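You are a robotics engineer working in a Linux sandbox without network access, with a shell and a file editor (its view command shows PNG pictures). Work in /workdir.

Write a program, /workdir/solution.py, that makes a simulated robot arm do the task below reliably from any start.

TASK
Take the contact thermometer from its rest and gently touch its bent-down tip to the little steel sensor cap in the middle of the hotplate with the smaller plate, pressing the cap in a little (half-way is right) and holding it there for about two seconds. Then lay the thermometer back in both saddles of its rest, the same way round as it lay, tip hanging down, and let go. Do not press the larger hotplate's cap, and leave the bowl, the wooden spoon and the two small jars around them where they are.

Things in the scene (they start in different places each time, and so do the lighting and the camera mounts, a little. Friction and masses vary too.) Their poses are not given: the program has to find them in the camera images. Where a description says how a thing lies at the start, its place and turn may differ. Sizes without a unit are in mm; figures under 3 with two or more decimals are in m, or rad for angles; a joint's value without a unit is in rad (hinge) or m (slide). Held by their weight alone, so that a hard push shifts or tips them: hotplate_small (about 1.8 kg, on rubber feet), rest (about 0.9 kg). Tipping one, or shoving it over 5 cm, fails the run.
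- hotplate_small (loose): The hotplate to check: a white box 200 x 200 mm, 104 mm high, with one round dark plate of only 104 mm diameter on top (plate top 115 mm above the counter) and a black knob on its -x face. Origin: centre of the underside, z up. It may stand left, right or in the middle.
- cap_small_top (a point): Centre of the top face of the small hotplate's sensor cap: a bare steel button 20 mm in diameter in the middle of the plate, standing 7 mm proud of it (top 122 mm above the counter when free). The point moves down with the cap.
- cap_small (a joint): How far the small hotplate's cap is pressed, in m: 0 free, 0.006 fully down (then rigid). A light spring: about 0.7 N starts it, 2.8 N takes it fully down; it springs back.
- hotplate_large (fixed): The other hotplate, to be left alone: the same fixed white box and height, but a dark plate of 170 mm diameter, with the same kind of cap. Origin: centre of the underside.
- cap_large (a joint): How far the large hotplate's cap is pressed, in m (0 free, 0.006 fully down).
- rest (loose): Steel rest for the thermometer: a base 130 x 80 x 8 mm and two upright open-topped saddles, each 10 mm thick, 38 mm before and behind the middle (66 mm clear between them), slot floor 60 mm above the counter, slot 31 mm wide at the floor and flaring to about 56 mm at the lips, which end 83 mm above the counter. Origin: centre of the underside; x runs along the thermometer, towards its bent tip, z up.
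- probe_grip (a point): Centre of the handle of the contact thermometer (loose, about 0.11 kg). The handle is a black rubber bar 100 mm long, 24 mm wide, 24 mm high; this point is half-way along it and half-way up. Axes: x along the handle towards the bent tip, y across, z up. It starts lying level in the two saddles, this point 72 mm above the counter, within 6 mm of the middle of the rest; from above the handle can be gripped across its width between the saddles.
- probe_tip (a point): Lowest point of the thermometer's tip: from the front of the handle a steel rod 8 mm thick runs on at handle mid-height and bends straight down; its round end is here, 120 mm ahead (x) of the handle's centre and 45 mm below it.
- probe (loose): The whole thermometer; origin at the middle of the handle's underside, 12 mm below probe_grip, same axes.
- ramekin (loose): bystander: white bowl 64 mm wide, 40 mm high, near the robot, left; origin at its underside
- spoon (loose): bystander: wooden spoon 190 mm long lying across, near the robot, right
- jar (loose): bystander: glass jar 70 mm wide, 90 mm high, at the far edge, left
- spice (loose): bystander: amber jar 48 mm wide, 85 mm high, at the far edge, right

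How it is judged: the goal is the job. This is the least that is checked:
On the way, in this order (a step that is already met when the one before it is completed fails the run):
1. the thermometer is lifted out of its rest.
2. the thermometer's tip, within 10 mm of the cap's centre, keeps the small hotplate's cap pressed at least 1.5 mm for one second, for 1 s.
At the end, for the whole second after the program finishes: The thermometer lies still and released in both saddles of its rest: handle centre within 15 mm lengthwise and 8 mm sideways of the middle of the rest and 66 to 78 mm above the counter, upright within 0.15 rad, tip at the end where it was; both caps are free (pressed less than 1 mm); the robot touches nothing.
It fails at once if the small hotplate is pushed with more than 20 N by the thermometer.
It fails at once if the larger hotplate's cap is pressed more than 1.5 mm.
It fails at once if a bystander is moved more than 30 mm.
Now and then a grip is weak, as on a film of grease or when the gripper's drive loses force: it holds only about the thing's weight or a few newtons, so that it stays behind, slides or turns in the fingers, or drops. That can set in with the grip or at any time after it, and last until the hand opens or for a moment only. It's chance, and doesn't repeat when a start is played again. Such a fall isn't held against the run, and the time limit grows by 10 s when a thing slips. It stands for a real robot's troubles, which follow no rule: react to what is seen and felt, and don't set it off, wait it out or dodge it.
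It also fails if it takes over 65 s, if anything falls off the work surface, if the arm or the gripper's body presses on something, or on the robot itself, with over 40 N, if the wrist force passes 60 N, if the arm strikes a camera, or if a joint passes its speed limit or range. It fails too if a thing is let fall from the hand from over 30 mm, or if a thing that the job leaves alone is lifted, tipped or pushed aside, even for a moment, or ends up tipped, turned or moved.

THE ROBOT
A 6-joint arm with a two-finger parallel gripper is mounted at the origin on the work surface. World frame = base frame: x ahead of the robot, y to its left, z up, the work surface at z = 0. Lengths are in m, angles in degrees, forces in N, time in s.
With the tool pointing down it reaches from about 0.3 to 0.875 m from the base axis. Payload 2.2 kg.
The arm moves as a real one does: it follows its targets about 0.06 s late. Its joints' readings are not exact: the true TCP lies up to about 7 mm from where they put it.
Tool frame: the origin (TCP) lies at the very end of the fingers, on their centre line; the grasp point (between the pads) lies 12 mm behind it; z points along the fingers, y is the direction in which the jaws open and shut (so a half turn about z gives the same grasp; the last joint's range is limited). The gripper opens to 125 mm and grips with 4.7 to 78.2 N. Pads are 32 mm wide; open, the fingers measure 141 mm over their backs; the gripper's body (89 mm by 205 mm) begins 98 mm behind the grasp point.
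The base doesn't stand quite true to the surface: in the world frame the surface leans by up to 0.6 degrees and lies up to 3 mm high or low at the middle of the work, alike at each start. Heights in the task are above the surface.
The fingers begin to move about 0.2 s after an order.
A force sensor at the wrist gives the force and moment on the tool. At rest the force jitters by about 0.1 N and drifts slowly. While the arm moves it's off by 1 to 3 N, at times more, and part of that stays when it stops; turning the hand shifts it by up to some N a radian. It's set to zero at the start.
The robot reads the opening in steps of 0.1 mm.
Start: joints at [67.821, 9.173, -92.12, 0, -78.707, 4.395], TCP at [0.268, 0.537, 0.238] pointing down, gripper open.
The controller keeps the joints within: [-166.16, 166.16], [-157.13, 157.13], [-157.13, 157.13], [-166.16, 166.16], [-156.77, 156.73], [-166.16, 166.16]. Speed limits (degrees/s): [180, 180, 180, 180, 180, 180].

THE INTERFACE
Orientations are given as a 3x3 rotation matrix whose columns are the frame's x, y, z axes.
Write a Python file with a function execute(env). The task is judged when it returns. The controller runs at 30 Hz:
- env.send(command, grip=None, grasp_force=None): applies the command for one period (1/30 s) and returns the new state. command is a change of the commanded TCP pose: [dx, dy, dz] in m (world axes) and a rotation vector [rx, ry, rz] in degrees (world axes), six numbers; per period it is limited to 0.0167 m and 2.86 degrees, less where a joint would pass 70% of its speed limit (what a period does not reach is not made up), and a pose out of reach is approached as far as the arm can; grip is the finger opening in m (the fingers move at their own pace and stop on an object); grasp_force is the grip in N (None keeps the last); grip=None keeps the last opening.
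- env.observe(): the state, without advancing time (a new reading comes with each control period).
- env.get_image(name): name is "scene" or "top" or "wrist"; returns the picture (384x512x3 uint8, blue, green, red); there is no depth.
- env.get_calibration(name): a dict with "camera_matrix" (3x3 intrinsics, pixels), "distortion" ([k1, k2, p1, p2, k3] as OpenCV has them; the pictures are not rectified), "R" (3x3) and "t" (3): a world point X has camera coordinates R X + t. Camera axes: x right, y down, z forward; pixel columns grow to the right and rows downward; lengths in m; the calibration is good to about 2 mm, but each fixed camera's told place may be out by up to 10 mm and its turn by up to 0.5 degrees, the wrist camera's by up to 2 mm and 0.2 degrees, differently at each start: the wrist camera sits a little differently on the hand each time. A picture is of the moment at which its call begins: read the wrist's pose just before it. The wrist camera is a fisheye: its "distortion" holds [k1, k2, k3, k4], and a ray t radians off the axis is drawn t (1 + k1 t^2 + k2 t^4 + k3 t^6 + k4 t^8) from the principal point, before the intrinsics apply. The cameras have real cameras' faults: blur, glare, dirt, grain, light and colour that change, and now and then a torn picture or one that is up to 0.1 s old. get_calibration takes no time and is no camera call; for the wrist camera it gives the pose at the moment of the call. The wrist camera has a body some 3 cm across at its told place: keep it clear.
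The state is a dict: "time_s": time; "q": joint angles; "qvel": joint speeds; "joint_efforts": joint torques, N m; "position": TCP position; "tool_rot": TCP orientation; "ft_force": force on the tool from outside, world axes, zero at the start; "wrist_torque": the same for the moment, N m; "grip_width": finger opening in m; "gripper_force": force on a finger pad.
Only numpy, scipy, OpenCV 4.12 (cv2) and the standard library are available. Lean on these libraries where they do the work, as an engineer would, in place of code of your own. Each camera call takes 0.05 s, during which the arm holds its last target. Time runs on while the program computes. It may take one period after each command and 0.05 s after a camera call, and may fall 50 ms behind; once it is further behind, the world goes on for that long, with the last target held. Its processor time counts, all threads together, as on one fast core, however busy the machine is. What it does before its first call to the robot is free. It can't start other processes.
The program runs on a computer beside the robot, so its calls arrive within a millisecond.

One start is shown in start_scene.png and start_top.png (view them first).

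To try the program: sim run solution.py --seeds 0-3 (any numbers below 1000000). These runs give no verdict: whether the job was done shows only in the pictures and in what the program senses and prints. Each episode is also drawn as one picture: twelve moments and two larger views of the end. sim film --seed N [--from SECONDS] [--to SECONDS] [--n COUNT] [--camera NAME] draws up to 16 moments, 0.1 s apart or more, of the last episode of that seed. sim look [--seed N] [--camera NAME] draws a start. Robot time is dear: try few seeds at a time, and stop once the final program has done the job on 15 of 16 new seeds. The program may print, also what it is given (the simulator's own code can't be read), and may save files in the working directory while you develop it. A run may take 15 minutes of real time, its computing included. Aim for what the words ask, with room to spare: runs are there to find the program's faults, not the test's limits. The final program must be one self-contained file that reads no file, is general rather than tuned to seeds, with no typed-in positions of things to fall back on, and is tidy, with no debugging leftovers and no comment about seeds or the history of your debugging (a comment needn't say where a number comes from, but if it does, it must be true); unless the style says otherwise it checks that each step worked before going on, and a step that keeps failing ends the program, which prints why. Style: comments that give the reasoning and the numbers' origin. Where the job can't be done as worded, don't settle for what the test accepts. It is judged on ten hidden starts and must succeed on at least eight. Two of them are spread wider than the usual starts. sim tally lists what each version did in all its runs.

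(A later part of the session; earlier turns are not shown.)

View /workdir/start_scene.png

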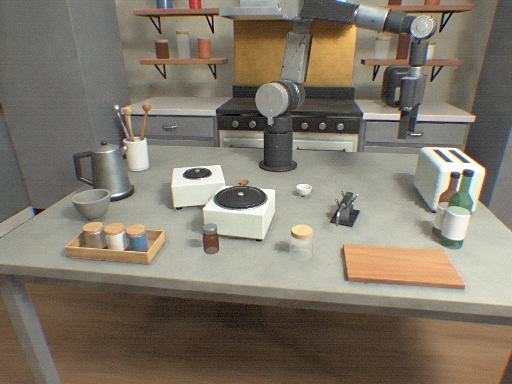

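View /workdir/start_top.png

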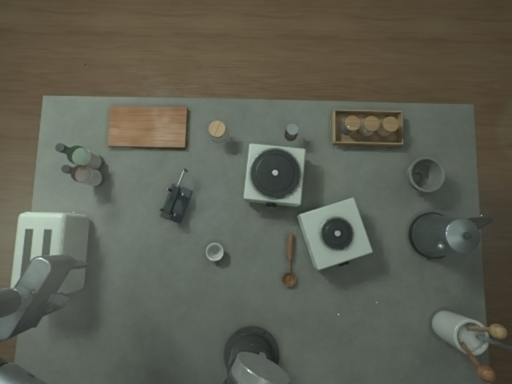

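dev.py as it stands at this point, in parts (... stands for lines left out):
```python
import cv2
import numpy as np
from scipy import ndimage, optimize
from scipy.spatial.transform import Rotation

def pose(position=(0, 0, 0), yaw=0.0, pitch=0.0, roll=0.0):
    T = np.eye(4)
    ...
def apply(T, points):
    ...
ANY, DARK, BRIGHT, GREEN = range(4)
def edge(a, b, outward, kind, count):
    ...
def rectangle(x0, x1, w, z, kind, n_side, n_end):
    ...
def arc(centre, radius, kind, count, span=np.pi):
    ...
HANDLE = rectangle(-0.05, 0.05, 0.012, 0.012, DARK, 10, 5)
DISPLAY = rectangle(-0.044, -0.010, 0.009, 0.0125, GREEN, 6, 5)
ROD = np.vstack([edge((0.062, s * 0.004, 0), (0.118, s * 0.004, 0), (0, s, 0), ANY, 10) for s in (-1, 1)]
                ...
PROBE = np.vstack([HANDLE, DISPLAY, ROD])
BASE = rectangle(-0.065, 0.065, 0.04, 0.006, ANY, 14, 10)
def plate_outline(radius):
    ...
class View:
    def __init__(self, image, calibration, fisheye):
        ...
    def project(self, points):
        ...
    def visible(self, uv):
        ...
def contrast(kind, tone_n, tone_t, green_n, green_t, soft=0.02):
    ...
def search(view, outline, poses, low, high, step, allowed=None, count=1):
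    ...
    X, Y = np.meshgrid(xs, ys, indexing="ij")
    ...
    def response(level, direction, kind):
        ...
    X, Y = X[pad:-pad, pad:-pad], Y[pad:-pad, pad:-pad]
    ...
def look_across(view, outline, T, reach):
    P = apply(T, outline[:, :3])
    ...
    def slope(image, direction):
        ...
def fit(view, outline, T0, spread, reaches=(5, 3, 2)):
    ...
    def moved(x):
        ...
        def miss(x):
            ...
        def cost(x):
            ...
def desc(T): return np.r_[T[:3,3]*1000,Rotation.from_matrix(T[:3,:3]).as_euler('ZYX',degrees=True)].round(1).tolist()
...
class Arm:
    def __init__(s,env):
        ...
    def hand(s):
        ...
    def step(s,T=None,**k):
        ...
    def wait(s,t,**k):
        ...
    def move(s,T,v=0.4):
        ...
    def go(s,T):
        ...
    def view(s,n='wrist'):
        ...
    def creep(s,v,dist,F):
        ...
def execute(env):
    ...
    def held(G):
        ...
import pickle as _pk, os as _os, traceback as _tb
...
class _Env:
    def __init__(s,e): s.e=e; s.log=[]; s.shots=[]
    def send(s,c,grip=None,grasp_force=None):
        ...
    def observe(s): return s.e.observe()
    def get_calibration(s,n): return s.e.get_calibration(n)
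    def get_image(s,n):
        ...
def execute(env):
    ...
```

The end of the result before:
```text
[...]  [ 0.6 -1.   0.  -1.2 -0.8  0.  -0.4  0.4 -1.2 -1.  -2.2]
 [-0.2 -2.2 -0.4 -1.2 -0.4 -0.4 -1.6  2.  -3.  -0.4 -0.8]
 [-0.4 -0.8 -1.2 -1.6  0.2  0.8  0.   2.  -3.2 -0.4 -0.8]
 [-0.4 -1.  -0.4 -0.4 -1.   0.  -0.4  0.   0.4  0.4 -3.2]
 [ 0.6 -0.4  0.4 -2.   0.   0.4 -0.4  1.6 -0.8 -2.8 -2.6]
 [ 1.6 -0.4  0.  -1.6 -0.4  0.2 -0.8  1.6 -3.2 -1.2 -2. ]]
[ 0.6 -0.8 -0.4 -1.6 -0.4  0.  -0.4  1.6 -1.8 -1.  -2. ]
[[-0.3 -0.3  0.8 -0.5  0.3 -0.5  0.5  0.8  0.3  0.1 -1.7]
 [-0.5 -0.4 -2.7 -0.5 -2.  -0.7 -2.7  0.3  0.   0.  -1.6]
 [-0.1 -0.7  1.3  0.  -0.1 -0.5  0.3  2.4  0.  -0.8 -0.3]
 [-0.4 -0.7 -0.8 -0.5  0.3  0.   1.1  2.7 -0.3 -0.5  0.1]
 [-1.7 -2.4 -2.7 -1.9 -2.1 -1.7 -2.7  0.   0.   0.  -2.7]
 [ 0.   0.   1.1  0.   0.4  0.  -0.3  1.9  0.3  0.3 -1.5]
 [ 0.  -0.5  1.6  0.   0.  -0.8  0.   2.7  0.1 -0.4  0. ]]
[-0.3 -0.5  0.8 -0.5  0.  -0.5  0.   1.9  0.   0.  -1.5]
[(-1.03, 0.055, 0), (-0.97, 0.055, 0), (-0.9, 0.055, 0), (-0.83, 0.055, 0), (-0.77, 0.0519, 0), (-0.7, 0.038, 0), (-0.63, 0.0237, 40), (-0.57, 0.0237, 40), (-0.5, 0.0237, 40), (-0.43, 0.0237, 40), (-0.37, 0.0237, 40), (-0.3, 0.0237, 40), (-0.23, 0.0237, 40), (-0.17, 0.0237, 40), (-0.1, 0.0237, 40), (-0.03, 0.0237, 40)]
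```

```bash
cd /workdir; cat > p1.py <<'E'
"""Touch the thermometer's tip to the small hotplate's sensor cap and lay it back in its rest.

The top camera finds things roughly. The wrist camera then measures them from close by, which
cancels most of the arm's own position error. Heights that matter are found by touch.

Poses are 4x4 matrices; lengths are in m, angles in rad, forces in N. The "hand" frame is the
tool frame turned half a turn about x, so its z points up when the fingers point down and it is
parallel to the thermometer's frame (origin at the handle's centre) when that is held properly.
The wrist camera then sits over the rod and sees the thermometer in the fingers.
"""
import cv2
import numpy as np
from scipy.optimize import least_squares
from scipy.spatial.transform import Rotation

# ---- From the task description ----
RATE = 30                                # control periods a second
TIP = np.array([0.120, 0.0, -0.045])     # in the thermometer's frame
HANDLE_WIDTH = 0.024
SEAT_HEIGHT = 0.072                      # handle centre when it lies in the saddles
CAP_HEIGHT = 0.122
SMALL_RADIUS, LARGE_RADIUS = 0.052, 0.085
HALF_WAY_FORCE = (0.7 + 2.8) / 2         # the cap's spring is half-way down at this force
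HOLD_TIME = 2.0

# ---- Choices ----
# The wrist's moment readings put the centre of mass about 11 mm ahead of the handle's centre.
# Gripping near it leaves gravity little leverage to turn the handle if the grip weakens.
GRIP_AHEAD = 0.008
GRIP_DEPTH = 0.017       # fingertips 5 mm below the handle, so that the pads cover its whole side
FINGER_PLAY = 0.009      # 32 mm pads in a 66 mm gap have 17 mm each way; 8 mm of it is kept spare
OPENING = 0.060          # 18 mm to each side of the handle, yet no wider than the rest's base
GRIP_FORCE = 40.0        # half of full force; the press only asks for 1.75 N x 0.11 m = 0.2 N m
SURVEY_HEIGHT = 0.24     # fingertip heights: the start's height, for a wide view,
CARRY_HEIGHT = 0.185     # tip 35 mm above the caps: clear of them, yet a fall is short,
LOOK_HEIGHT = 0.135      # and the lowest view that keeps all of the thermometer in the picture
BUMP_FORCE = 8.0         # well above the 1 to 3 N by which the sensor errs in motion
MAX_ROUNDS = 5           # a round is: find the thermometer, pick it up, press if still due, lay it down

# The part of the counter in which the three stations are looked for: what the arm can work on.
WORK_LOW, WORK_HIGH = np.array([0.30, -0.55]), np.array([0.85, 0.55])


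class Setback(Exception):
    """A step did not work; laying the thermometer down and starting afresh may help."""


class GiveUp(Exception):
    """Going on would be useless or unsafe."""


# ------------------------------------------------------------------------------------ geometry

def pose(position=(0, 0, 0), yaw=0.0, pitch=0.0, roll=0.0):
    """Positive pitch lowers the thermometer's tip."""
    T = np.eye(4)
    T[:3, :3] = Rotation.from_euler("ZYX", [yaw, pitch, roll]).as_matrix()
    T[:3, 3] = position
    return T


def angles(T):
    """Yaw, pitch and roll of a pose."""
    return Rotation.from_matrix(T[:3, :3]).as_euler("ZYX")


def apply(T, points):
    return np.asarray(points) @ T[:3, :3].T + T[:3, 3]


def relative(A, B):
    """Pose B in the frame of pose A."""
    return np.linalg.inv(A) @ B


def raised(T, dz):
    return pose((0, 0, dz)) @ T


def at_height(T, z):
    return raised(T, z - T[2, 3])


def rotation_between(A, B):
    return Rotation.from_matrix(B[:3, :3] @ A[:3, :3].T).as_rotvec()


# ------------------------------------------------------------------------------------ outlines
# Brightness and colour change too much between starts to be thresholded, so things are found by
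# their edges. An outline has a row per edge point: position, outward normal, tangent, and what
# lies inside the edge. Steel mirrors its surroundings and can be either darker or brighter.

EITHER, DARK, BRIGHT, GREEN = range(4)


def edge(a, b, outward, kind, count):
    points = np.linspace(a, b, 2 * count + 1)[1::2]
    along = np.subtract(b, a) / np.linalg.norm(np.subtract(b, a))
    return np.c_[points, np.tile(np.r_[outward, along, kind], (count, 1))]


def sides(x0, x1, half_width, z, kind, count):
    return np.vstack([edge((x0, s * half_width, z), (x1, s * half_width, z), (0, s, 0), kind, count)
                      for s in (-1, 1)])


def end(x, facing, half_width, z, kind, count):
    return edge((x, -half_width, z), (x, half_width, z), (facing, 0, 0), kind, count)


def rectangle(x0, x1, half_width, z, kind, side_count, end_count):
    return np.vstack([sides(x0, x1, half_width, z, kind, side_count),
                      end(x0, -1, half_width, z, kind, end_count),
                      end(x1, 1, half_width, z, kind, end_count)])


def arc(centre, radius, kind, count, span=np.pi):
    a = np.linspace(-span, span, 2 * count + 1)[1::2]
    out = np.c_[np.cos(a), np.sin(a), 0 * a]
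    return np.c_[centre + radius * out, out, np.cross([0, 0, 1], out), np.full(count, kind)]


def placed(outline, T):
    R = T[:3, :3].T
    return np.c_[apply(T, outline[:, :3]), outline[:, 3:6] @ R, outline[:, 6:9] @ R, outline[:, 9]]


def plate(radius):
    """In the pictures a steel ring 4 mm wide surrounds the plate, just above the white box."""
    return np.vstack([arc((0, 0, 0.108), radius + 0.004, DARK, 40),
                      arc((0, 0, CAP_HEIGHT), 0.010, BRIGHT, 20)])


# The thermometer's sizes were measured in wrist pictures, with the handle's height known by touch:
# handle and rod look about 1 mm smaller than they are, and there is a green display on the handle.
HANDLE = rectangle(-0.0492, 0.0492, 0.0116, 0.012, DARK, 9, 6)
DISPLAY = rectangle(-0.0435, -0.0085, 0.0088, 0.0125, GREEN, 6, 7)
ROD = sides(0.062, 0.114, 0.0038, 0.0, EITHER, 9)
BEND = arc((0.1183, 0, -0.008), 0.004, EITHER, 7, span=0.7)
PROBE = np.vstack([HANDLE, DISPLAY, ROD, BEND])
# The wrist camera looks from the front, so the saddles hide the rear edge of the rest's base.
BASE = np.vstack([sides(-0.065, 0.065, 0.04, 0.006, EITHER, 14), end(0.065, 1, 0.04, 0.006, EITHER, 12)])
LOADED_REST = np.vstack([BASE, end(-0.065, -1, 0.04, 0.006, EITHER, 12),
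                         placed(PROBE, pose((0, 0, SEAT_HEIGHT)))])


# -------------------------------------------------------------------------------------- vision

class View:
    """A picture with its calibration, reduced to two channels that hardly depend on exposure."""

    def __init__(self, image, calibration, wrist):
        self.K, self.D, self.R, self.t = (np.array(calibration[key], float)
                                          for key in ("camera_matrix", "distortion", "R", "t"))
        self.wrist = wrist
        image = np.float32(image)
        if wrist:
            image = cv2.medianBlur(image, 3)     # this camera has hot pixels
        grey = image.mean(2)
        level = grey + 0.15 * grey.mean() + 0.5  # the floor keeps grain in black areas from counting
        self.tone = np.log(level)
        self.green = cv2.GaussianBlur((image[..., 1] - image[..., ::2].mean(2)) / level, (0, 0), 1.0)

    def project(self, points):
        """Written out because OpenCV's projectPoints also builds a Jacobian, too slow for whole grids."""
        c = points @ self.R.T + self.t
        xy = c[..., :2] / np.maximum(c[..., 2:], 1e-3)
        r2 = (xy ** 2).sum(-1, keepdims=True) + 1e-12
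        if self.wrist:
            # The polynomial folds back beyond the picture's corners (0.7 rad), so it is held there.
            angle = np.arctan(np.sqrt(r2))
            scale = angle / np.sqrt(r2) * np.polyval(np.r_[self.D[::-1], 1], np.minimum(angle ** 2, 0.5))
        else:
            scale = np.polyval([self.D[4], self.D[1], self.D[0], 1], r2)
        return xy * scale * self.K.diagonal()[:2] + self.K[:2, 2]

    def shows(self, uv):
        last_row = 280 if self.wrist else 381    # the gripper's body fills the wrist picture's bottom
        return (uv[..., 0] > 2) & (uv[..., 0] < 509) & (uv[..., 1] > 2) & (uv[..., 1] < last_row)

    def sample(self, uv):
        return [cv2.remap(channel, np.float32(uv), None, cv2.INTER_LINEAR, borderMode=cv2.BORDER_REPLICATE)
                for channel in (self.tone, self.green)]


def edge_match(kind, tone_out, tone_along, green_out, green_along):
    """How well slopes across and along an edge suit it, -1 to 1.

    It saturates at 2 % a pixel, so that a faint edge under glare counts nearly like a strong one.
    """
    out, along = (green_out, green_along) if kind == GREEN else (tone_out, tone_along)
    size = np.sqrt(out ** 2 + along ** 2 + 0.02 ** 2)
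    if kind == EITHER:
        return (np.abs(out) - np.abs(along)) / size
    return (out if kind == DARK else -out) / size


def search(view, outline, poses, low, high, step, allowed=None, count=1):
    """Slide each of the poses over the counter from low to high; return the best (pose, score) pairs.

    The picture is rectified at heights 6 mm apart and matched in 24 edge directions. A pose's
    score at all places is then only a sum of shifted maps, one for each point of the outline.
    """
    pad = int(np.linalg.norm(outline[:, :3], axis=1).max() / step) + 2
    X, Y = np.meshgrid(*(a + step * np.arange(-pad, (b - a) / step + pad + 1) for a, b in zip(low, high)),
                       indexing="ij")
    nx, ny = X.shape[0] - 2 * pad, X.shape[1] - 2 * pad

    @cache
    def slopes(level):
        uv = view.project(np.stack([X, Y, np.full_like(X, 0.006 * level)], -1))
        return [cv2.Sobel(plan, -1, *axis, scale=1 / 8) * view.shows(uv)
                for plan in view.sample(uv) for axis in ((0, 1), (1, 0))]

    @cache
    def matches(level, direction, kind):
        c, s = np.float32([np.cos(direction * np.pi / 12), np.sin(direction * np.pi / 12)])
        tx, ty, gx, gy = slopes(level)
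        return edge_match(kind, c * tx + s * ty, c * ty - s * tx, c * gx + s * gy, c * gy - s * gx)

    scores = np.zeros((len(poses), nx, ny), np.float32)
    for score, T in zip(scores, poses):
        o = placed(outline, T)
        cells = np.c_[o[:, :2] / step + pad, o[:, 2] / 0.006, np.arctan2(o[:, 4], o[:, 3]) * 12 / np.pi, o[:, 9]]
        for i, j, level, direction, kind in np.rint(cells).astype(int).tolist():
            score += matches(level, direction % 24, kind)[i:i + nx, j:j + ny]

    X, Y = X[pad:-pad, pad:-pad], Y[pad:-pad, pad:-pad]
    best = scores.max(0) / len(outline)
    if allowed is not None:
        best[~allowed(X, Y)] = -1
    found = []
    for _ in range(count):
        at = np.unravel_index(best.argmax(), best.shape)
        found.append((pose((X[at], Y[at], 0)) @ poses[scores[:, at[0], at[1]].argmax()], float(best[at])))
        best[np.hypot(X - X[at], Y - Y[at]) < 0.07] = -1     # the runner-up must be another thing
    return found


def nearest_edges(view, outline, T, reach):
    """Look up to `reach` pixels across each outline point: edge pixel, normal, weight, visibility."""
    o = placed(outline, T)
    uv = view.project(o[:, :3])
    out, along = (view.project(o[:, :3] + 1e-3 * o[:, k:k + 3]) - uv for k in (3, 6))
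    along /= np.linalg.norm(along, axis=1, keepdims=True) + 1e-9
    normal = along[:, ::-1] * [1, -1]
    normal *= np.sign((normal * out).sum(1, keepdims=True))
    offsets = np.arange(-reach, reach + 0.1, 0.5)
    line = uv[:, None] + offsets[:, None] * normal[:, None]
    (tone_out, green_out), (tone_along, green_along) = (
        np.subtract(view.sample(line + d[:, None]), view.sample(line - d[:, None])) / 2 for d in (normal, along))
    kinds = o[:, 9:].astype(int)
    match = np.choose(kinds, [edge_match(k, tone_out, tone_along, green_out, green_along) for k in range(4)])
    strength = match * np.abs(np.where(kinds == GREEN, green_out, tone_out))
    best = (strength * np.exp(-0.5 * (offsets / reach) ** 2)).argmax(1)
    rows, shown = np.arange(len(o)), view.shows(uv)
    return line[rows, best], normal, np.clip(match[rows, best], 0, 1) * shown, shown


def fit(view, outline, guess, spread, reaches=(7, 4, 2)):
    """Refine a pose; return it with the share of the outline that lies on edges in the picture.

    `spread` is how far the guess may be off in its own x, y, z, yaw, pitch and roll; 0 holds it fixed.
    """
    free = np.diag(spread)[np.array(spread) > 0]

    def moved(x):
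        change = x @ free
        return guess @ pose(change[:3], *change[3:])

    def miss(x):
        return ((view.project(apply(moved(x), outline[:, :3])) - target) * normal).sum(1)

    def residuals(x):
        e = miss(x)      # large misses are mostly other things' edges and are played down
        return np.r_[weight * e / (1 + (e / (0.4 * reach)) ** 2) ** 0.3, x]

    x = np.zeros(len(free))
    for reach in reaches:
        target, normal, weight, shown = nearest_edges(view, outline, moved(x), reach)
        x = least_squares(residuals, x, method="lm", ftol=1e-3, max_nfev=60).x
    return moved(x), weight[np.abs(miss(x)) < 1.5].sum() / max(shown.sum(), len(outline) / 2)


def headings(centre, half_range, step, **rest):
    """Poses turned to either side of the heading `centre` (rad); range and step are in degrees."""
    return [pose(yaw=centre + np.radians(a), **rest) for a in np.arange(-half_range, half_range + 0.1, step)]


# ----------------------------------------------------------------------------------------- arm

class Arm:
    """Smooth, force-guarded motion of the hand frame."""

    def __init__(self, env):
        self.env = env
        self.state = env.observe()
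        self.target = self.hand()

    def hand(self):
        T = pose(self.state["position"])
        T[:3, :3] = self.state["tool_rot"] * np.array([1, -1, -1])
        return T

    def step(self, target=None, **gripper):
        target = self.target if target is None else target
        change = np.r_[target[:3, 3] - self.target[:3, 3], np.degrees(rotation_between(self.target, target))]
        self.state = self.env.send(change, **gripper)
        self.target = target

    def wait(self, seconds, **gripper):
        """Hold still; return the mean upward force meanwhile."""
        forces = []
        for _ in range(round(seconds * RATE)):
            self.step(**gripper)
            forces.append(self.state["ft_force"][2])
        return np.mean(forces)

    def move(self, goal, speed=0.4, trouble=lambda: None):
        """Move in a straight line. A bump, or a complaint from `trouble`, stops it with a Setback."""
        start, unloaded = self.target, np.array(self.state["ft_force"])
        shift, turn = goal[:3, 3] - start[:3, 3], rotation_between(start, goal)
        length = np.linalg.norm(shift)
        # A cosine profile peaks at pi/2 times its mean speed. 0.4 m/s and 1.2 rad/s are 80 % of what
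        # the controller passes on; 0.8 m/s^2 adds only 8 % to the weight that the grip has to hold.
        seconds = max(np.pi / 2 * length / speed, np.pi / 2 * np.linalg.norm(turn) / 1.2,
                      np.pi * np.sqrt(length / (2 * 0.8)), 0.1)
        count = int(np.ceil(seconds * RATE))
        phase, pace, complaint = 0.0, 1.0, None
        while phase < count and pace > 0:
            phase = min(phase + pace, count)
            share = (1 - np.cos(np.pi * phase / count)) / 2
            target = pose(start[:3, 3] + share * shift)
            target[:3, :3] = Rotation.from_rotvec(share * turn).as_matrix() @ start[:3, :3]
            self.step(target)
            if np.linalg.norm(self.state["ft_force"] - unloaded) > BUMP_FORCE:
                self.step(self.hand())       # give up the lead that the target has over the arm
                raise Setback("bumped into something")
            complaint = complaint or trouble()
            if complaint:
                pace -= 1 / 8                # brake over 0.27 s: a jerk would shake a weak grip loose
        if complaint:
            raise Setback(complaint)

    def settle(self, goal, **options):
        """Move, then take out the millimetre or two by which the arm sags behind its target."""
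        self.move(goal, **options)
        self.wait(0.2)
        self.move(pose(goal[:3, 3] - self.state["position"]) @ self.target)

    def creep(self, speed, distance):
        """Go down steadily, yielding the upward force each period. This slowly it is good to 0.1 N."""
        for _ in range(int(distance / speed * RATE)):
            self.step(raised(self.target, -speed / RATE))
            yield self.state["ft_force"][2]

    def feel_down(self, speed, distance, threshold):
        """Creep until the force rises by `threshold`; return the force before contact, or None."""
        forces = [self.wait(0.2)] * 10
        for force in self.creep(speed, distance):
            forces.append(force)
            unloaded = np.median(forces[-40:-8])     # recent, as the sensor drifts, but before the rise
            if np.mean(forces[-3:]) - unloaded > threshold:
                return unloaded
        return None

    def look(self, camera="wrist", pause=0.25):
        """The pause lets the arm stop and stale pictures pass; the median of three drops a torn one."""
        self.wait(pause)
        calibration = self.env.get_calibration(camera)
        image = np.median([self.env.get_image(camera) for _ in range(3)], axis=0)
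        return View(image, calibration, camera == "wrist")

E
sed -i 's/^import cv2$/from functools import cache\n\nimport cv2/' p1.py
cat > p2.py <<'E'

# ----------------------------------------------------------------------------------------- job

class Job:
    def __init__(self, env):
        self.arm = Arm(env)
        self.small = self.large = None   # the hotplates, as the top camera places them
        self.seat = None                 # the thermometer's pose when it lies in the middle of the rest
        self.held = None                 # the thermometer's pose in the hand; None if the hand is empty
        self.pressed = False

    def say(self, text):
        print(f"{self.arm.state['time_s']:5.1f} s: {text}")

    def run(self):
        self.find_rest(self.survey())
        for rounds_left in range(MAX_ROUNDS, -1, -1):
            probe = self.find_probe()
            if self.pressed and self.is_seated(probe):
                return
            if not rounds_left:
                raise GiveUp(f"still not done after {MAX_ROUNDS} rounds")
            try:
                self.pick_up(probe)
                if not self.pressed:
                    self.press_cap()
            except Setback as why:
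                self.say(why)
            # Also the answer to a bad grip: lay the thermometer down, open the hand and grip anew.
            try:
                self.lay_down()
            except Setback as why:
                self.say(why)
                self.lay_down()

    # ---- finding things ----

    def clear_of_hotplates(self, x, y, margin):
        return np.all([np.hypot(x - T[0, 3], y - T[1, 3]) > margin for T in (self.small, self.large)], axis=0)

    def room_for_rest(self, x, y):
        return self.clear_of_hotplates(x, y, 0.125)      # half a box and half a base make 140 mm

    def survey(self):
        """Find the hotplates from above; return likely poses of the rest, the likeliest first."""
        for _ in range(3):
            view = self.arm.look("top", pause=0.05)
            # True plates score above 0.9 and other round things up to about 0.7.
            (self.small, small_score), (self.large, large_score) = (
                search(view, plate(r), [pose()], WORK_LOW, WORK_HIGH, 0.003)[0] for r in (SMALL_RADIUS, LARGE_RADIUS))
            if min(small_score, large_score) > 0.6 and np.linalg.norm(self.small[:3, 3] - self.large[:3, 3]) > 0.18:
                found = search(view, LOADED_REST, headings(0, 90, 5), WORK_LOW, WORK_HIGH - 0.04, 0.003,
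                               self.room_for_rest, count=4)
                return [T for T, _ in found]
        raise GiveUp("cannot tell the two hotplates apart")

    def find_rest(self, candidates):
        """Glare can hide the rest from the top camera, so the wrist camera has the last word."""
        arm = self.arm
        arm.step(grip=OPENING)
        for candidate in candidates:
            centre = candidate[:2, 3]
            arm.move(at_height(arm.target, SURVEY_HEIGHT))
            # Drawn in a little: the view reaches 0.2 m ahead and more to the sides, and tall
            # kitchen things stand around the work area.
            arm.move(pose((*(0.9 * centre), SURVEY_HEIGHT)))
            reach = np.array([0.2, 0.3])
            rest, score = search(arm.look(), LOADED_REST, headings(0, 90, 5), np.maximum(centre - reach, WORK_LOW),
                                 np.minimum(centre + reach, WORK_HIGH), 0.003, self.room_for_rest)[0]
            self.say(f"DBG rest {score:.2f} {desc(rest)} {desc(candidate)}")
            if score < 0.35:
                continue
            self.seat = raised(rest, SEAT_HEIGHT)
            probe, view = self.look_into_rest()
            if probe is not None:
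                # It lies level, up to 6 mm off the middle; the base's edges tell which way.
                probe, _ = fit(view, PROBE, pose(probe[:3, 3], angles(probe)[0]), [0.003, 0.003, 0.004, 0.03, 0, 0])
                base, _ = fit(view, BASE, raised(probe, -SEAT_HEIGHT), [0.004, 0.002, 0, 0.02, 0, 0])
                self.seat = probe @ pose(np.clip(relative(probe, base)[:3, 3], [-0.006, -0.003, 0], [0.006, 0.003, 0]))
                self.say(f"DBG seat {desc(self.seat)} {desc(relative(self.seat,probe))}")
                return
        raise GiveUp("cannot find the thermometer in its rest")

    def travel(self, goal, **options):
        """Go to `goal` over the tops of the hotplates, unless it is right above or below the hand."""
        arm = self.arm
        if np.linalg.norm(goal[:2, 3] - arm.target[:2, 3]) > 0.025:
            if arm.target[2, 3] < CARRY_HEIGHT - 0.005:
                arm.move(at_height(arm.target, CARRY_HEIGHT), **options)
            arm.move(at_height(goal, max(goal[2, 3], CARRY_HEIGHT)), **options)
        arm.move(goal, **options)

    def look_into_rest(self):
        """Return the thermometer's pose if it lies about level in the rest, else None, and the view."""
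        self.travel(at_height(self.seat, LOOK_HEIGHT))
        view = self.arm.look()
        centre = self.seat[:2, 3]
        guess, _ = search(view, PROBE, headings(angles(self.seat)[0], 10, 2, position=(0, 0, self.seat[2, 3])),
                          centre - 0.03, centre + 0.03, 0.0015)[0]
        probe, quality = fit(view, PROBE, guess, [0.005, 0.005, 0.005, 0.05, 0.01, 0])
        self.say(f"DBG look {quality:.2f} {desc(relative(self.seat,probe))}")
        return (probe if quality > 0.45 else None), view

    def find_probe(self):
        probe, _ = self.look_into_rest()
        if probe is None:
            self.travel(at_height(self.seat, 0.3)); self.arm.look(); self.arm.look("top")
            raise GiveUp("lost the thermometer")
        return probe

    def is_seated(self, probe):
        """Inside the task's 15 mm, 8 mm and 6 mm, with some left for the camera's error."""
        return np.all(np.abs(relative(self.seat, probe)[:3, 3]) < [0.010, 0.006, 0.006])

    # ---- watching the grip ----

    def dropped(self):
        if self.arm.state["grip_width"] < HANDLE_WIDTH - 0.004:
            return "the thermometer has left the fingers"

    def grip_trouble(self):
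        if self.arm.state["gripper_force"] < GRIP_FORCE / 2:
            return self.dropped() or "the grip has gone weak"

    def has_slipped(self, view):
        """Compare the picture with `held`, and update that if the thermometer has moved in the hand.

        Flat pads only let it slide in x and z and turn in pitch. As the rod's end is faint on some
        backgrounds, a new pose has to fit clearly better than the old one to be believed.
        """
        hand = self.arm.hand()
        _, old_quality = fit(view, PROBE, hand @ self.held, [0.0003, 0.0005, 0.0003, 0.003, 0.003, 0], (3, 2))
        guesses = [raised(self.held, -sunk) @ pose(pitch=turned) for sunk, turned in
                   ((0, 0), (0.008, 0), (0.016, 0), (0, 0.15), (0.01, 0.15), (0, 0.3), (0.01, 0.3), (0, 0.5), (0, 0.7))]
        probe, quality = max((fit(view, PROBE, hand @ guess, [0.003, 0.0005, 0.005, 0.003, 0.08, 0])
                              for guess in guesses), key=lambda result: result[1])
        change = relative(hand @ self.held, probe)
        moved = np.linalg.norm(change[:3, 3]) > 0.004 or abs(angles(change)[1]) > 0.07
        self.say(f"DBG held {old_quality:.2f} {quality:.2f} {desc(change)} F {self.arm.state['gripper_force']:.0f}")
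        if moved and quality > old_quality + 0.08:
            self.held = relative(hand, probe)
            return True
        return False

    def check_grip(self, view):
        complaint = self.grip_trouble()
        if complaint or self.has_slipped(view):
            raise Setback(complaint or "the thermometer has slipped in the fingers")

    # ---- the steps ----

    def pick_up(self, probe):
        arm = self.arm
        middle = relative(probe, self.seat)[0, 3]
        ahead = np.clip(GRIP_AHEAD, middle - FINGER_PLAY, middle + FINGER_PLAY)
        grasp = probe @ pose((ahead, 0, -GRIP_DEPTH))
        arm.settle(raised(grasp, 0.04))          # fingertips just above the handle and the lips
        arm.move(raised(arm.target, -0.04), speed=0.08)
        arm.wait(0.6, grip=0.0, grasp_force=GRIP_FORCE)      # closing takes 0.4 s, with the delay
        # The pads centre and align the handle. The fit takes up how the camera sits on the hand,
        # an error which it then shares with the cap's measured place and which so cancels.
        hand = arm.hand()
        expected = hand @ pose(relative(hand, probe)[:3, 3] * [1, 0, 1])
        probe, quality = fit(arm.look(pause=0.05), PROBE, expected, [0.001, 0.002, 0.001, 0.01, 0.005, 0])
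        self.held = relative(hand, probe)
        self.say(f"DBG grip {quality:.2f} {desc(self.held)} {desc(relative(hand,expected))}")
        if abs(arm.state["grip_width"] - HANDLE_WIDTH) > 0.003:
            raise Setback("the fingers did not close on the handle")
        if self.grip_trouble():
            raise Setback("the grip is weak")
        # Try the grip while the handle is still between the lips, 23 mm above the slots' floor.
        arm.move(raised(arm.target, 0.012), trouble=self.grip_trouble)
        self.check_grip(arm.look(pause=0.15))
        arm.move(at_height(arm.target, CARRY_HEIGHT), trouble=self.grip_trouble)
        self.check_grip(arm.look(pause=0.05))
        self.say("lifted the thermometer")

    def find_cap(self):
        """Bring the hand over the small hotplate; return the centre of the cap's top."""
        arm, centre = self.arm, self.small[:2, 3]
        # Pointing away from the robot keeps the hand on the near side, away from tall kitchen things.
        # The camera, 66 mm ahead of the fingers, goes nearly straight above the cap, so that a wrong
        # height hardly shifts it; 30 mm to the side, the rod does not hide it.
        above = pose((*centre, CARRY_HEIGHT), np.arctan2(centre[1], centre[0])) @ pose((-0.08, -0.03, 0))
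        arm.move(above, trouble=self.grip_trouble)
        level = pose((0, 0, self.seat[2, 3] - SEAT_HEIGHT))      # the counter, as the arm reads heights
        for _ in range(2):
            view = arm.look()
            self.check_grip(view)
            guess, _ = search(view, plate(SMALL_RADIUS), [level], centre - 0.04, centre + 0.04, 0.0015)[0]
            hotplate, quality = fit(view, plate(SMALL_RADIUS), guess, [0.005, 0.005, 0.002, 0, 0, 0])
            self.say(f"DBG cap {quality:.2f} {desc(hotplate)} {desc(self.small)}")
            if quality > 0.4:
                return np.r_[hotplate[:2, 3], level[2, 3] + CAP_HEIGHT]
        raise Setback("cannot make out the small hotplate's cap")

    def press_cap(self):
        arm = self.arm
        cap = self.find_cap()
        # The counter's lean and the arm's error can put the cap some 10 mm off its expected height.
        tip = apply(arm.hand() @ self.held, TIP)
        arm.settle(pose(cap + [0, 0, 0.012] - tip) @ arm.hand(), speed=0.08, trouble=self.grip_trouble)
        arm.wait(0.2)
        try:
            # 0.9 N is just past the spring's preload, with the cap about 0.6 mm down.
            unloaded = arm.feel_down(0.005, 0.026, threshold=0.9)
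            if unloaded is None:
                raise Setback("the tip felt no cap")
            touch = arm.target[2, 3]
            self.say(f"DBG touch {1000*(apply(arm.hand()@self.held,TIP)-cap).round(4)}")
            # The spring needs 2.4 mm more to reach half-way, and arm and pads give a little as well.
            # The mean of five readings lags by about 0.1 N, so the stop comes that much early.
            forces = []
            for force in arm.creep(0.0025, 0.0035):
                forces.append(force - unloaded)
                if np.mean(forces[-5:]) > HALF_WAY_FORCE - 0.1:
                    break
            travel = touch - arm.target[2, 3]
            arm.wait(0.1)
            for _ in range(4):
                force = arm.wait(HOLD_TIME / 4) - unloaded
                self.say(f"DBG force {force:.2f} travel {travel*1000:.1f}")
                # 1.3 N and 2.5 N are 1.7 mm and 5 mm down; a rigid thing would be met without travel.
                if not 1.3 < force < 2.5 or travel < 0.0005:
                    raise Setback(f"the cap is not half-way down ({force:.1f} N)")
            self.pressed = True
            self.say(f"held the cap down with {force:.2f} N for {HOLD_TIME:.0f} s")
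        finally:
            arm.move(at_height(arm.target, CARRY_HEIGHT))

    def seating_pose(self):
        """The hand's pose that lays the thermometer, as it is held now, into the saddles."""
        # Up to 0.6 rad of tilt, the fingers fit between the saddles; the saddles level any remainder.
        turned = angles(self.held)[1]
        hand = self.seat @ pose(pitch=turned - np.clip(turned, -0.6, 0.6)) @ np.linalg.inv(self.held)
        ahead = relative(self.seat, hand @ pose((0, 0, GRIP_DEPTH)))[0, 3]
        return self.seat @ pose((np.clip(ahead, -FINGER_PLAY, FINGER_PLAY) - ahead, 0, 0)) @ relative(self.seat, hand)

    def lay_down(self):
        """Lower the thermometer until the saddles are felt to carry it, and only then let go."""
        arm = self.arm
        if self.held is not None and not self.dropped():
            if np.linalg.norm(arm.target[:2, 3] - self.seating_pose()[:2, 3]) > 0.025:
                self.travel(at_height(self.seating_pose(), CARRY_HEIGHT), trouble=self.dropped)
            self.has_slipped(arm.look(pause=0.05))
            seated = self.seating_pose()
            gap = np.clip(arm.target[2, 3] - seated[2, 3], 0.0, 0.008)
            if arm.target[2, 3] > seated[2, 3] + 0.04:
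                arm.settle(raised(seated, 0.035), speed=0.2, trouble=self.dropped)       # above the lips
            arm.move(pose(seated[:3, 3] - arm.hand()[:3, 3] + [0, 0, gap]) @ arm.target, speed=0.06, trouble=self.dropped)
            # Most of the 1.1 N weight is taken at 0.8 N. A weak grip can give no more than that.
            felt = arm.feel_down(0.008, gap + 0.006, threshold=0.8)
            self.say(f"DBG down {felt} {desc(relative(self.seat, arm.hand()@self.held))}")
        arm.wait(0.6, grip=OPENING)
        self.held = None


def execute(env):
    cv2.setNumThreads(1)     # all threads' time is counted, so more of them only add overhead
    job = Job(env)
    try:
        job.run()
        job.say("done: the thermometer is back in its rest")
    except (GiveUp, Setback) as why:
        job.say(f"stopped: {why}")
E
cat > mk.sh <<'E'
(cat p1.py p2.py; echo "def desc(T): return np.r_[T[:3,3]*1000,np.degrees(angles(T))].round(1).tolist()"; cat harness.py $1) > dev.py
E
sh mk.sh; sim run dev.py --seeds 0-7 | grep -v drawn
```

```text
seed 0: ran (26.91 s, 0.54 s of it while the program computed)
  peaks (forces smoothed over 0.04 s; joint_speed as a share of its limit): {'wrist_N': 4.14, 'joint_speed': 0.31}
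  printed:
    key 0.00178
      3.0 s: DBG rest 0.55 [483.0, 71.0, 0.0, -25.0, 0.0, 0.0] [495.0, 74.0, 0.0, -30.0, 0.0, 0.0]
      4.7 s: DBG look 0.80 [-2.1, 0.6, -4.9, -2.4, -0.3, 0.0]
      4.7 s: DBG seat [486.1, 70.5, 67.0, -27.3, 0.0, 0.0] [-5.1, -0.4, 0.0, -0.0, 0.0, 0.0]
      5.2 s: DBG look 0.83 [-4.9, -0.1, 0.4, -0.1, -0.2, 0.0]
      7.7 s: DBG grip 0.71 [-8.0, -1.4, 17.5, 0.3, -0.1, 0.0] [-8.3, 0.0, 16.4, 0.0, 0.0, 0.0]
      8.3 s: DBG held 0.82 0.83 [-0.0, -0.1, -0.8, -0.1, -0.7, 0.0] F 40
      9.4 s: DBG held 0.86 0.89 [0.1, -0.1, -0.3, -0.1, -0.6, 0.0] F 40
      9.4 s: lifted the thermometer
     11.5 s: DBG held 0.77 0.81 [-2.3, 0.0, -4.7, 0.0, 5.5, 0.0] F 40
     11.5 s: DBG cap 0.80 [531.2, -364.7, -11.3, 0.0, 0.0, 0.0] [537.0, -373.0, 0.0, 0.0, 0.0, 0.0]
     15.8 s: DBG touch [-0.  -0.1  1.9]
     17.0 s: DBG force 1.67 travel 1.7
     17.5 s: DBG force 1.70 travel 1.7
     18.0 s: DBG force 1.65 travel 1.7
     18.5 s: DBG force 1.73 travel 1.7
     18.5 s: held the cap down with 1.73 N for 2 s
     20.8 s: DBG held 0.85 0.86 [0.3, -0.0, 0.4, -0.1, 0.1, -0.0] F 40
     23.9 s: DBG down -0.8139637842714376 [-1.1, -0.0, 1.6, 0.0, -0.0, -0.1]
     25.5 s: DBG look 0.71 [-1.4, 0.4, 0.8, -0.3, -0.3, 0.0]
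     25.5 s: done: the thermometer is back in its rest
seed 1: ran (26.39 s, 0.53 s of it while the program computed)
  peaks (forces smoothed over 0.04 s; joint_speed as a share of its limit): {'wrist_N': 6.38, 'joint_speed': 0.25}
  printed:
    key 0.02732
      2.8 s: DBG rest 0.61 [495.0, 104.0, 0.0, 5.0, 0.0, 0.0] [492.0, 113.0, 0.0, 5.0, 0.0, 0.0]
      4.5 s: DBG look 0.81 [0.9, -1.4, -5.1, -1.6, 0.3, -0.0]
      4.5 s: DBG seat [494.1, 102.1, 66.9, 3.5, 0.0, 0.0] [2.1, 0.4, 0.0, 0.0, 0.0, 0.0]
      5.1 s: DBG look 0.80 [2.4, 0.6, 0.8, 0.3, -0.0, -0.0]
      7.5 s: DBG grip 0.77 [-7.3, 0.2, 17.3, 0.1, -0.1, -0.0] [-7.1, 0.0, 16.4, 0.0, 0.0, -0.0]
      8.1 s: DBG held 0.79 0.80 [-1.4, -0.1, 0.0, -0.0, 8.3, -0.0] F 40
      9.3 s: DBG held 0.68 0.75 [0.7, 0.0, 3.5, -0.0, 2.3, 0.0] F 40
      9.3 s: lifted the thermometer
     10.8 s: DBG held 0.62 0.69 [-1.3, 0.3, 2.4, 0.1, 8.6, 0.0] F 40
     10.8 s: DBG cap 0.72 [489.9, 341.6, -11.7, 0.0, 0.0, 0.0] [489.0, 353.0, 0.0, 0.0, 0.0, 0.0]
     15.4 s: DBG touch [ 0.   0.1 -1.1]
     16.9 s: DBG force 1.77 travel 2.1
     17.4 s: DBG force 1.79 travel 2.1
     17.9 s: DBG force 1.79 travel 2.1
     18.4 s: DBG force 1.82 travel 2.1
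     18.4 s: held the cap down with 1.82 N for 2 s
     20.2 s: DBG held 0.68 0.76 [0.5, 0.0, 1.3, 0.0, 1.2, -0.0] F 40
     23.3 s: DBG down -1.0778713758947072 [-1.0, 0.1, 1.7, 0.0, -0.0, -0.1]
     24.9 s: DBG look 0.82 [-0.9, 1.1, 1.0, 0.4, 0.1, 0.0]
     24.9 s: done: the thermometer is back in its rest
seed 2: ran (28.51 s, 0.44 s of it while the program computed)
  peaks (forces smoothed over 0.04 s; joint_speed as a share of its limit): {'wrist_N': 3.66, 'joint_speed': 0.33}
  printed:
    key -0.01165
      4.2 s: DBG rest 0.65 [486.0, -304.0, 0.0, -25.0, 0.0, 0.0] [498.0, -304.0, 0.0, -30.0, 0.0, 0.0]
      5.9 s: DBG look 0.76 [-3.6, 3.1, -2.9, -2.6, -0.0, 0.0]
      5.9 s: DBG seat [485.9, -301.9, 68.9, -27.6, 0.0, 0.0] [-2.7, 1.2, 0.0, -0.0, 0.0, 0.0]
      6.5 s: DBG look 0.78 [-2.4, 1.0, 0.4, 0.1, -0.2, 0.0]
      8.9 s: DBG grip 0.68 [-8.1, -1.4, 16.1, -0.2, -0.1, -0.0] [-8.7, 0.0, 16.3, 0.0, 0.0, -0.0]
      9.5 s: DBG held 0.67 0.66 [-0.2, -0.0, -0.5, 0.0, -0.8, 0.0] F 40
     10.6 s: DBG held 0.74 0.78 [-2.6, -0.2, -4.6, -0.0, 4.2, -0.0] F 40
     10.6 s: lifted the thermometer
     12.3 s: DBG held 0.78 0.79 [-0.4, 0.3, -0.5, 0.1, -0.3, 0.0] F 40
     12.3 s: DBG cap 0.88 [452.3, -89.8, 1.7, 0.0, 0.0, 0.0] [465.0, -91.0, 0.0, 0.0, 0.0, 0.0]
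     17.3 s: DBG touch [ 0.   0.  -2.3]
     18.6 s: DBG force 1.80 travel 1.8
     19.1 s: DBG force 1.81 travel 1.8
     19.6 s: DBG force 1.81 travel 1.8
     20.1 s: DBG force 1.81 travel 1.8
     20.1 s: held the cap down with 1.81 N for 2 s
     22.2 s: DBG held 0.74 0.76 [-2.4, -0.2, -4.4, -0.0, 4.5, 0.0] F 40
     25.5 s: DBG down -0.9121848682232823 [-0.5, -0.3, 0.3, 0.0, -0.0, -0.1]
     27.1 s: DBG look 0.77 [-0.8, -0.2, 0.5, 0.2, -0.1, -0.0]
     27.1 s: done: the thermometer is back in its rest
seed 3: ran (27.11 s, 0.61 s of it while the program computed)
  peaks (forces smoothed over 0.04 s; joint_speed as a share of its limit): {'wrist_N': 3.27, 'joint_speed': 0.28}
  printed:
    key 0.00630
      2.5 s: DBG rest 0.78 [483.0, 239.0, 0.0, -20.0, 0.0, 0.0] [489.0, 230.0, 0.0, -20.0, 0.0, 0.0]
      4.2 s: DBG look 0.92 [1.1, 0.4, -5.5, -0.6, -0.4, 0.0]
      4.2 s: DBG seat [481.9, 239.6, 66.5, -20.6, 0.0, 0.0] [2.5, 0.3, 0.0, 0.0, 0.0, 0.0]
      4.8 s: DBG look 0.93 [2.6, 0.5, 0.7, 0.0, -0.3, -0.0]
      7.2 s: DBG grip 0.80 [-5.9, -1.3, 16.1, -0.1, -0.1, -0.0] [-6.8, 0.0, 16.3, -0.0, 0.0, -0.0]
      7.8 s: DBG held 0.82 0.81 [-0.5, 0.1, -1.6, -0.0, -1.6, -0.0] F 40
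      9.0 s: DBG held 0.86 0.86 [-0.6, 0.1, -2.2, -0.0, -2.0, -0.0] F 40
      9.0 s: lifted the thermometer
     11.3 s: DBG held 0.84 0.89 [-0.7, 0.5, -3.0, 0.1, -1.8, -0.0] F 40
     11.3 s: DBG cap 0.63 [498.0, -216.8, -10.8, 0.0, 0.0, 0.0] [501.0, -229.0, 0.0, 0.0, 0.0, 0.0]
     15.6 s: DBG touch [ 0.1 -0.   1.8]
     17.0 s: DBG force 1.73 travel 1.8
     17.5 s: DBG force 1.73 travel 1.8
     18.0 s: DBG force 1.74 travel 1.8
     18.5 s: DBG force 1.80 travel 1.8
     18.5 s: held the cap down with 1.80 N for 2 s
     20.8 s: DBG held 0.84 0.84 [-0.6, 0.1, -1.7, -0.0, -1.8, -0.0] F 40
     24.1 s: DBG down -1.1612829262634932 [-0.9, 0.0, 0.7, 0.0, -0.0, -0.1]
     25.7 s: DBG look 0.92 [-1.7, 0.5, 0.8, 0.2, -0.2, -0.0]
     25.7 s: done: the thermometer is back in its rest
seed 4: ran (28.11 s, 0.64 s of it while the program computed)
  peaks (forces smoothed over 0.04 s; joint_speed as a share of its limit): {'wrist_N': 3.56, 'joint_speed': 0.31}
  printed:
    key 0.01239
      4.1 s: DBG rest 0.73 [568.0, -244.0, 0.0, 0.0, 0.0, 0.0] [558.0, -247.0, 0.0, 0.0, 0.0, 0.0]
      5.9 s: DBG look 0.76 [-0.9, -2.4, -4.9, -0.4, 0.1, 0.0]
      5.9 s: DBG seat [566.1, -246.0, 66.9, -0.6, 0.0, 0.0] [1.0, -0.4, 0.0, -0.0, 0.0, 0.0]
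      6.5 s: DBG look 0.78 [1.6, -0.4, 1.0, 0.1, 0.3, 0.0]
      8.9 s: DBG grip 0.61 [-8.0, -0.5, 16.2, -0.3, -0.1, 0.0] [-8.0, 0.0, 16.2, 0.0, 0.0, 0.0]
      9.5 s: DBG held 0.67 0.65 [-2.6, -0.1, -3.4, -0.1, 6.5, -0.0] F 40
     10.7 s: DBG held 0.80 0.81 [-0.2, 0.2, -1.3, 0.1, -1.1, 0.0] F 40
     10.7 s: lifted the thermometer
     12.2 s: DBG held 0.82 0.79 [-2.6, 0.6, -3.4, 0.3, 6.4, 0.0] F 40
     12.2 s: DBG cap 0.60 [642.0, -56.6, -14.0, 0.0, 0.0, 0.0] [636.0, -61.0, 0.0, 0.0, 0.0, 0.0]
     17.0 s: DBG touch [ 0.1 -0.  -1.7]
     18.4 s: DBG force 1.72 travel 2.2
     18.9 s: DBG force 1.73 travel 2.2
     19.4 s: DBG force 1.72 travel 2.2
     19.9 s: DBG force 1.73 travel 2.2
     19.9 s: held the cap down with 1.73 N for 2 s
     21.8 s: DBG held 0.75 0.77 [-2.3, 0.0, -2.7, 0.0, 6.8, 0.0] F 40
     25.1 s: DBG down -1.126264126213748 [-0.6, -0.0, 0.9, 0.0, -0.0, -0.1]
     26.7 s: DBG look 0.75 [-0.8, -0.2, 0.6, 0.6, 0.3, 0.0]
     26.7 s: done: the thermometer is back in its rest
seed 5: ran (49.31 s, 1.11 s of it while the program computed)
  peaks (forces smoothed over 0.04 s; joint_speed as a share of its limit): {'wrist_N': 11.48, 'joint_speed': 0.27}
  printed:
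    key 0.00883
      2.4 s: DBG rest 0.58 [429.0, 407.0, 0.0, -15.0, 0.0, 0.0] [435.0, 401.0, 0.0, -15.0, 0.0, 0.0]
      4.2 s: DBG look 0.82 [1.8, -1.4, -8.5, 0.7, 0.2, 0.0]
      4.2 s: DBG seat [424.3, 405.4, 63.2, -14.4, 0.0, 0.0] [5.8, 1.3, 0.0, 0.0, 0.0, 0.0]
      4.8 s: DBG look 0.83 [6.0, 1.8, 0.5, -0.1, -0.0, -0.0]
      7.2 s: DBG grip 0.57 [-3.0, -1.0, 18.1, -0.1, -0.2, 0.0] [-3.2, 0.0, 16.3, 0.0, 0.0, 0.0]
      7.8 s: DBG held 0.59 0.72 [1.6, 0.1, 5.0, 0.0, 3.4, 0.0] F 40
      7.8 s: the thermometer has slipped in the fingers
      8.1 s: DBG held 0.65 0.68 [-1.3, 0.1, -1.5, 0.0, 6.0, 0.0] F 40
      9.1 s: DBG down 0.06237198699823902 [1.2, 0.2, 7.3, -0.2, 3.2, -0.2]
     10.8 s: DBG look 0.80 [-0.5, 0.3, 0.3, -0.2, 0.0, -0.0]
     13.2 s: DBG grip 0.64 [-8.2, -1.5, 18.2, 0.2, -0.2, -0.0] [-8.2, -0.0, 16.4, -0.0, 0.0, -0.0]
     13.8 s: DBG held 0.65 0.69 [2.2, 0.2, 9.5, 0.0, 13.0, 0.0] F 40
     15.0 s: DBG held 0.65 0.75 [0.4, -0.1, 3.7, -0.1, 10.2, -0.0] F 40
     15.0 s: the thermometer has slipped in the fingers
     15.3 s: DBG held 0.66 0.69 [-0.1, -0.0, -1.6, -0.0, -0.7, 0.0] F 40
     17.3 s: bumped into something
     17.4 s: DBG held 0.62 0.63 [-0.3, -0.6, 0.7, -0.1, -0.6, -0.0] F 40
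     18.1 s: DBG down 9.223137414841087 [1.6, 0.7, 10.2, 0.1, -0.2, -0.4]
     19.7 s: DBG look 0.82 [2.5, 2.7, 0.6, 0.4, -0.1, 0.0]
     22.2 s: DBG grip 0.51 [-6.3, -0.9, 17.8, 0.1, -0.1, 0.0] [-6.5, -0.0, 16.5, 0.0, 0.0, 0.0]
     22.8 s: DBG held 0.61 0.70 [1.0, -0.0, 7.2, 0.0, 11.4, 0.0] F 40
     22.8 s: the thermometer has slipped in the fingers
     23.0 s: DBG held 0.67 0.68 [0.0, -0.0, 0.2, 0.0, 0.0, 0.0] F 40
     23.9 s: DBG down 1.3013696745811514 [4.6, 0.5, 9.2, 0.6, 11.2, -0.1]
     25.6 s: DBG look 0.81 [3.3, 0.6, 0.4, 0.3, -0.2, 0.0]
     28.1 s: DBG grip 0.57 [-5.8, -1.0, 17.8, 0.0, -0.1, -0.0] [-6.0, 0.0, 16.4, -0.0, 0.0, -0.0]
     28.6 s: DBG held 0.63 0.68 [0.5, 0.2, 5.2, 0.0, 10.4, 0.0] F 40
     29.8 s: DBG held 0.70 0.72 [-1.0, -0.2, 1.1, -0.0, 8.0, -0.0] F 40
     29.8 s: lifted the thermometer
     33.1 s: DBG held 0.57 0.70 [0.1, -0.1, 3.8, 0.0, 1.5, -0.0] F 40
     33.1 s: DBG cap 0.70 [581.8, -304.4, -15.0, 0.0, 0.0, 0.0] [579.0, -307.0, 0.0, 0.0, 0.0, 0.0]
     36.9 s: DBG touch [-0.  -0.2  3.6]
     38.2 s: DBG force 1.73 travel 1.7
     38.7 s: DBG force 1.74 travel 1.7
     39.2 s: DBG force 1.73 travel 1.7
     39.7 s: DBG force 1.73 travel 1.7
     39.7 s: held the cap down with 1.73 N for 2 s
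     43.0 s: DBG held 0.69 0.68 [0.6, -0.2, 2.9, -0.0, 1.0, -0.0] F 40
     46.2 s: DBG down -1.082334056239558 [-0.9, 0.2, 1.9, 0.0, -0.0, -0.1]
     47.8 s: DBG look 0.79 [-1.1, 0.4, 0.4, -0.1, -0.0, 0.0]
     47.8 s: done: the thermometer is back in its rest
seed 6: ran (29.27 s, 0.53 s of it while the program computed)
  peaks (forces smoothed over 0.04 s; joint_speed as a share of its limit): {'wrist_N': 4.42, 'joint_speed': 0.22}
  printed:
    key -0.01618
      2.9 s: DBG rest 0.57 [655.0, 224.0, 0.0, 20.0, 0.0, 0.0] [657.0, 218.0, 0.0, 15.0, 0.0, 0.0]
      4.7 s: DBG look 0.63 [3.1, -3.2, 0.2, -1.7, -0.3, 0.0]
      4.7 s: DBG seat [652.3, 220.5, 70.0, 18.3, 0.0, 0.0] [6.0, -0.8, 0.0, -0.0, 0.0, 0.0]
      5.2 s: DBG look 0.77 [5.1, 0.7, -2.3, 3.5, 0.0, 0.0]
      7.7 s: DBG grip 0.60 [-4.2, -1.6, 15.9, 0.5, 0.0, 0.0] [-4.6, -0.0, 16.1, -0.0, 0.0, 0.0]
      8.3 s: DBG held 0.63 0.69 [-1.3, -0.1, -1.3, -0.0, 6.1, 0.0] F 40
      9.4 s: DBG held 0.70 0.72 [0.7, 0.0, 1.1, -0.1, -0.5, -0.0] F 40
      9.4 s: lifted the thermometer
     11.9 s: DBG held 0.65 0.66 [0.1, -0.4, 0.1, -0.2, -0.8, -0.0] F 40
     11.9 s: DBG cap 0.71 [562.2, -249.3, -10.7, 0.0, 0.0, 0.0] [564.0, -262.0, 0.0, 0.0, 0.0, 0.0]
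     16.9 s: DBG touch [-0.  -0.1 -1.6]
     18.5 s: DBG force 1.82 travel 2.5
     19.0 s: DBG force 1.82 travel 2.5
     19.5 s: DBG force 1.83 travel 2.5
     20.0 s: DBG force 1.86 travel 2.5
     20.0 s: held the cap down with 1.86 N for 2 s
     22.5 s: DBG held 0.65 0.70 [0.6, -0.1, 0.4, 0.0, -0.8, 0.0] F 40
     26.2 s: DBG down -0.6175686797566166 [-0.3, 0.6, -2.5, 0.0, -0.0, -0.2]
     27.8 s: DBG look 0.74 [0.0, 1.1, -1.1, -0.7, 0.1, 0.0]
     27.8 s: done: the thermometer is back in its rest
seed 7: ran (28.14 s, 0.61 s of it while the program computed)
  peaks (forces smoothed over 0.04 s; joint_speed as a share of its limit): {'wrist_N': 4.13, 'joint_speed': 0.25}
  printed:
    key 0.00251
      3.0 s: DBG rest 0.70 [586.0, 110.0, 0.0, -10.0, 0.0, 0.0] [588.0, 107.0, 0.0, -15.0, 0.0, 0.0]
      4.8 s: DBG look 0.82 [1.2, 1.5, -4.5, -2.1, -0.1, -0.0]
      4.8 s: DBG seat [585.2, 111.9, 67.0, -12.1, 0.0, 0.0] [2.2, -0.2, 0.0, 0.0, 0.0, 0.0]
      5.3 s: DBG look 0.80 [2.5, -0.1, 0.9, 0.1, -0.1, -0.0]
      7.8 s: DBG grip 0.84 [-6.3, -0.4, 16.1, 0.2, -0.2, 0.0] [-7.1, 0.0, 16.4, -0.0, 0.0, -0.0]
      8.4 s: DBG held 0.85 0.90 [-0.4, -0.0, -2.7, -0.0, -2.2, 0.0] F 40
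      9.5 s: DBG held 0.90 0.91 [-0.5, -0.0, -3.0, -0.1, -2.6, -0.0] F 40
      9.5 s: lifted the thermometer
     12.0 s: DBG held 0.88 0.92 [-0.7, 0.0, -4.3, -0.0, -2.5, -0.0] F 40
     12.0 s: DBG cap 0.68 [542.9, -389.2, -7.3, 0.0, 0.0, 0.0] [546.0, -397.0, 0.0, 0.0, 0.0, 0.0]
     16.1 s: DBG touch [-0.  -0.2  2.1]
     17.8 s: DBG force 1.77 travel 2.7
     18.3 s: DBG force 1.78 travel 2.7
     18.8 s: DBG force 1.80 travel 2.7
     19.3 s: DBG force 1.79 travel 2.7
     19.3 s: held the cap down with 1.79 N for 2 s
     21.8 s: DBG held 0.84 0.88 [-0.5, 0.0, -2.9, -0.1, -2.5, 0.0] F 40
     25.1 s: DBG down -1.2506834444193555 [-0.9, 0.3, 0.8, 0.0, -0.0, -0.1]
     26.7 s: DBG look 0.73 [-1.4, 0.4, 1.3, -0.1, -0.1, 0.0]
     26.7 s: done: the thermometer is back in its rest
8 run
```

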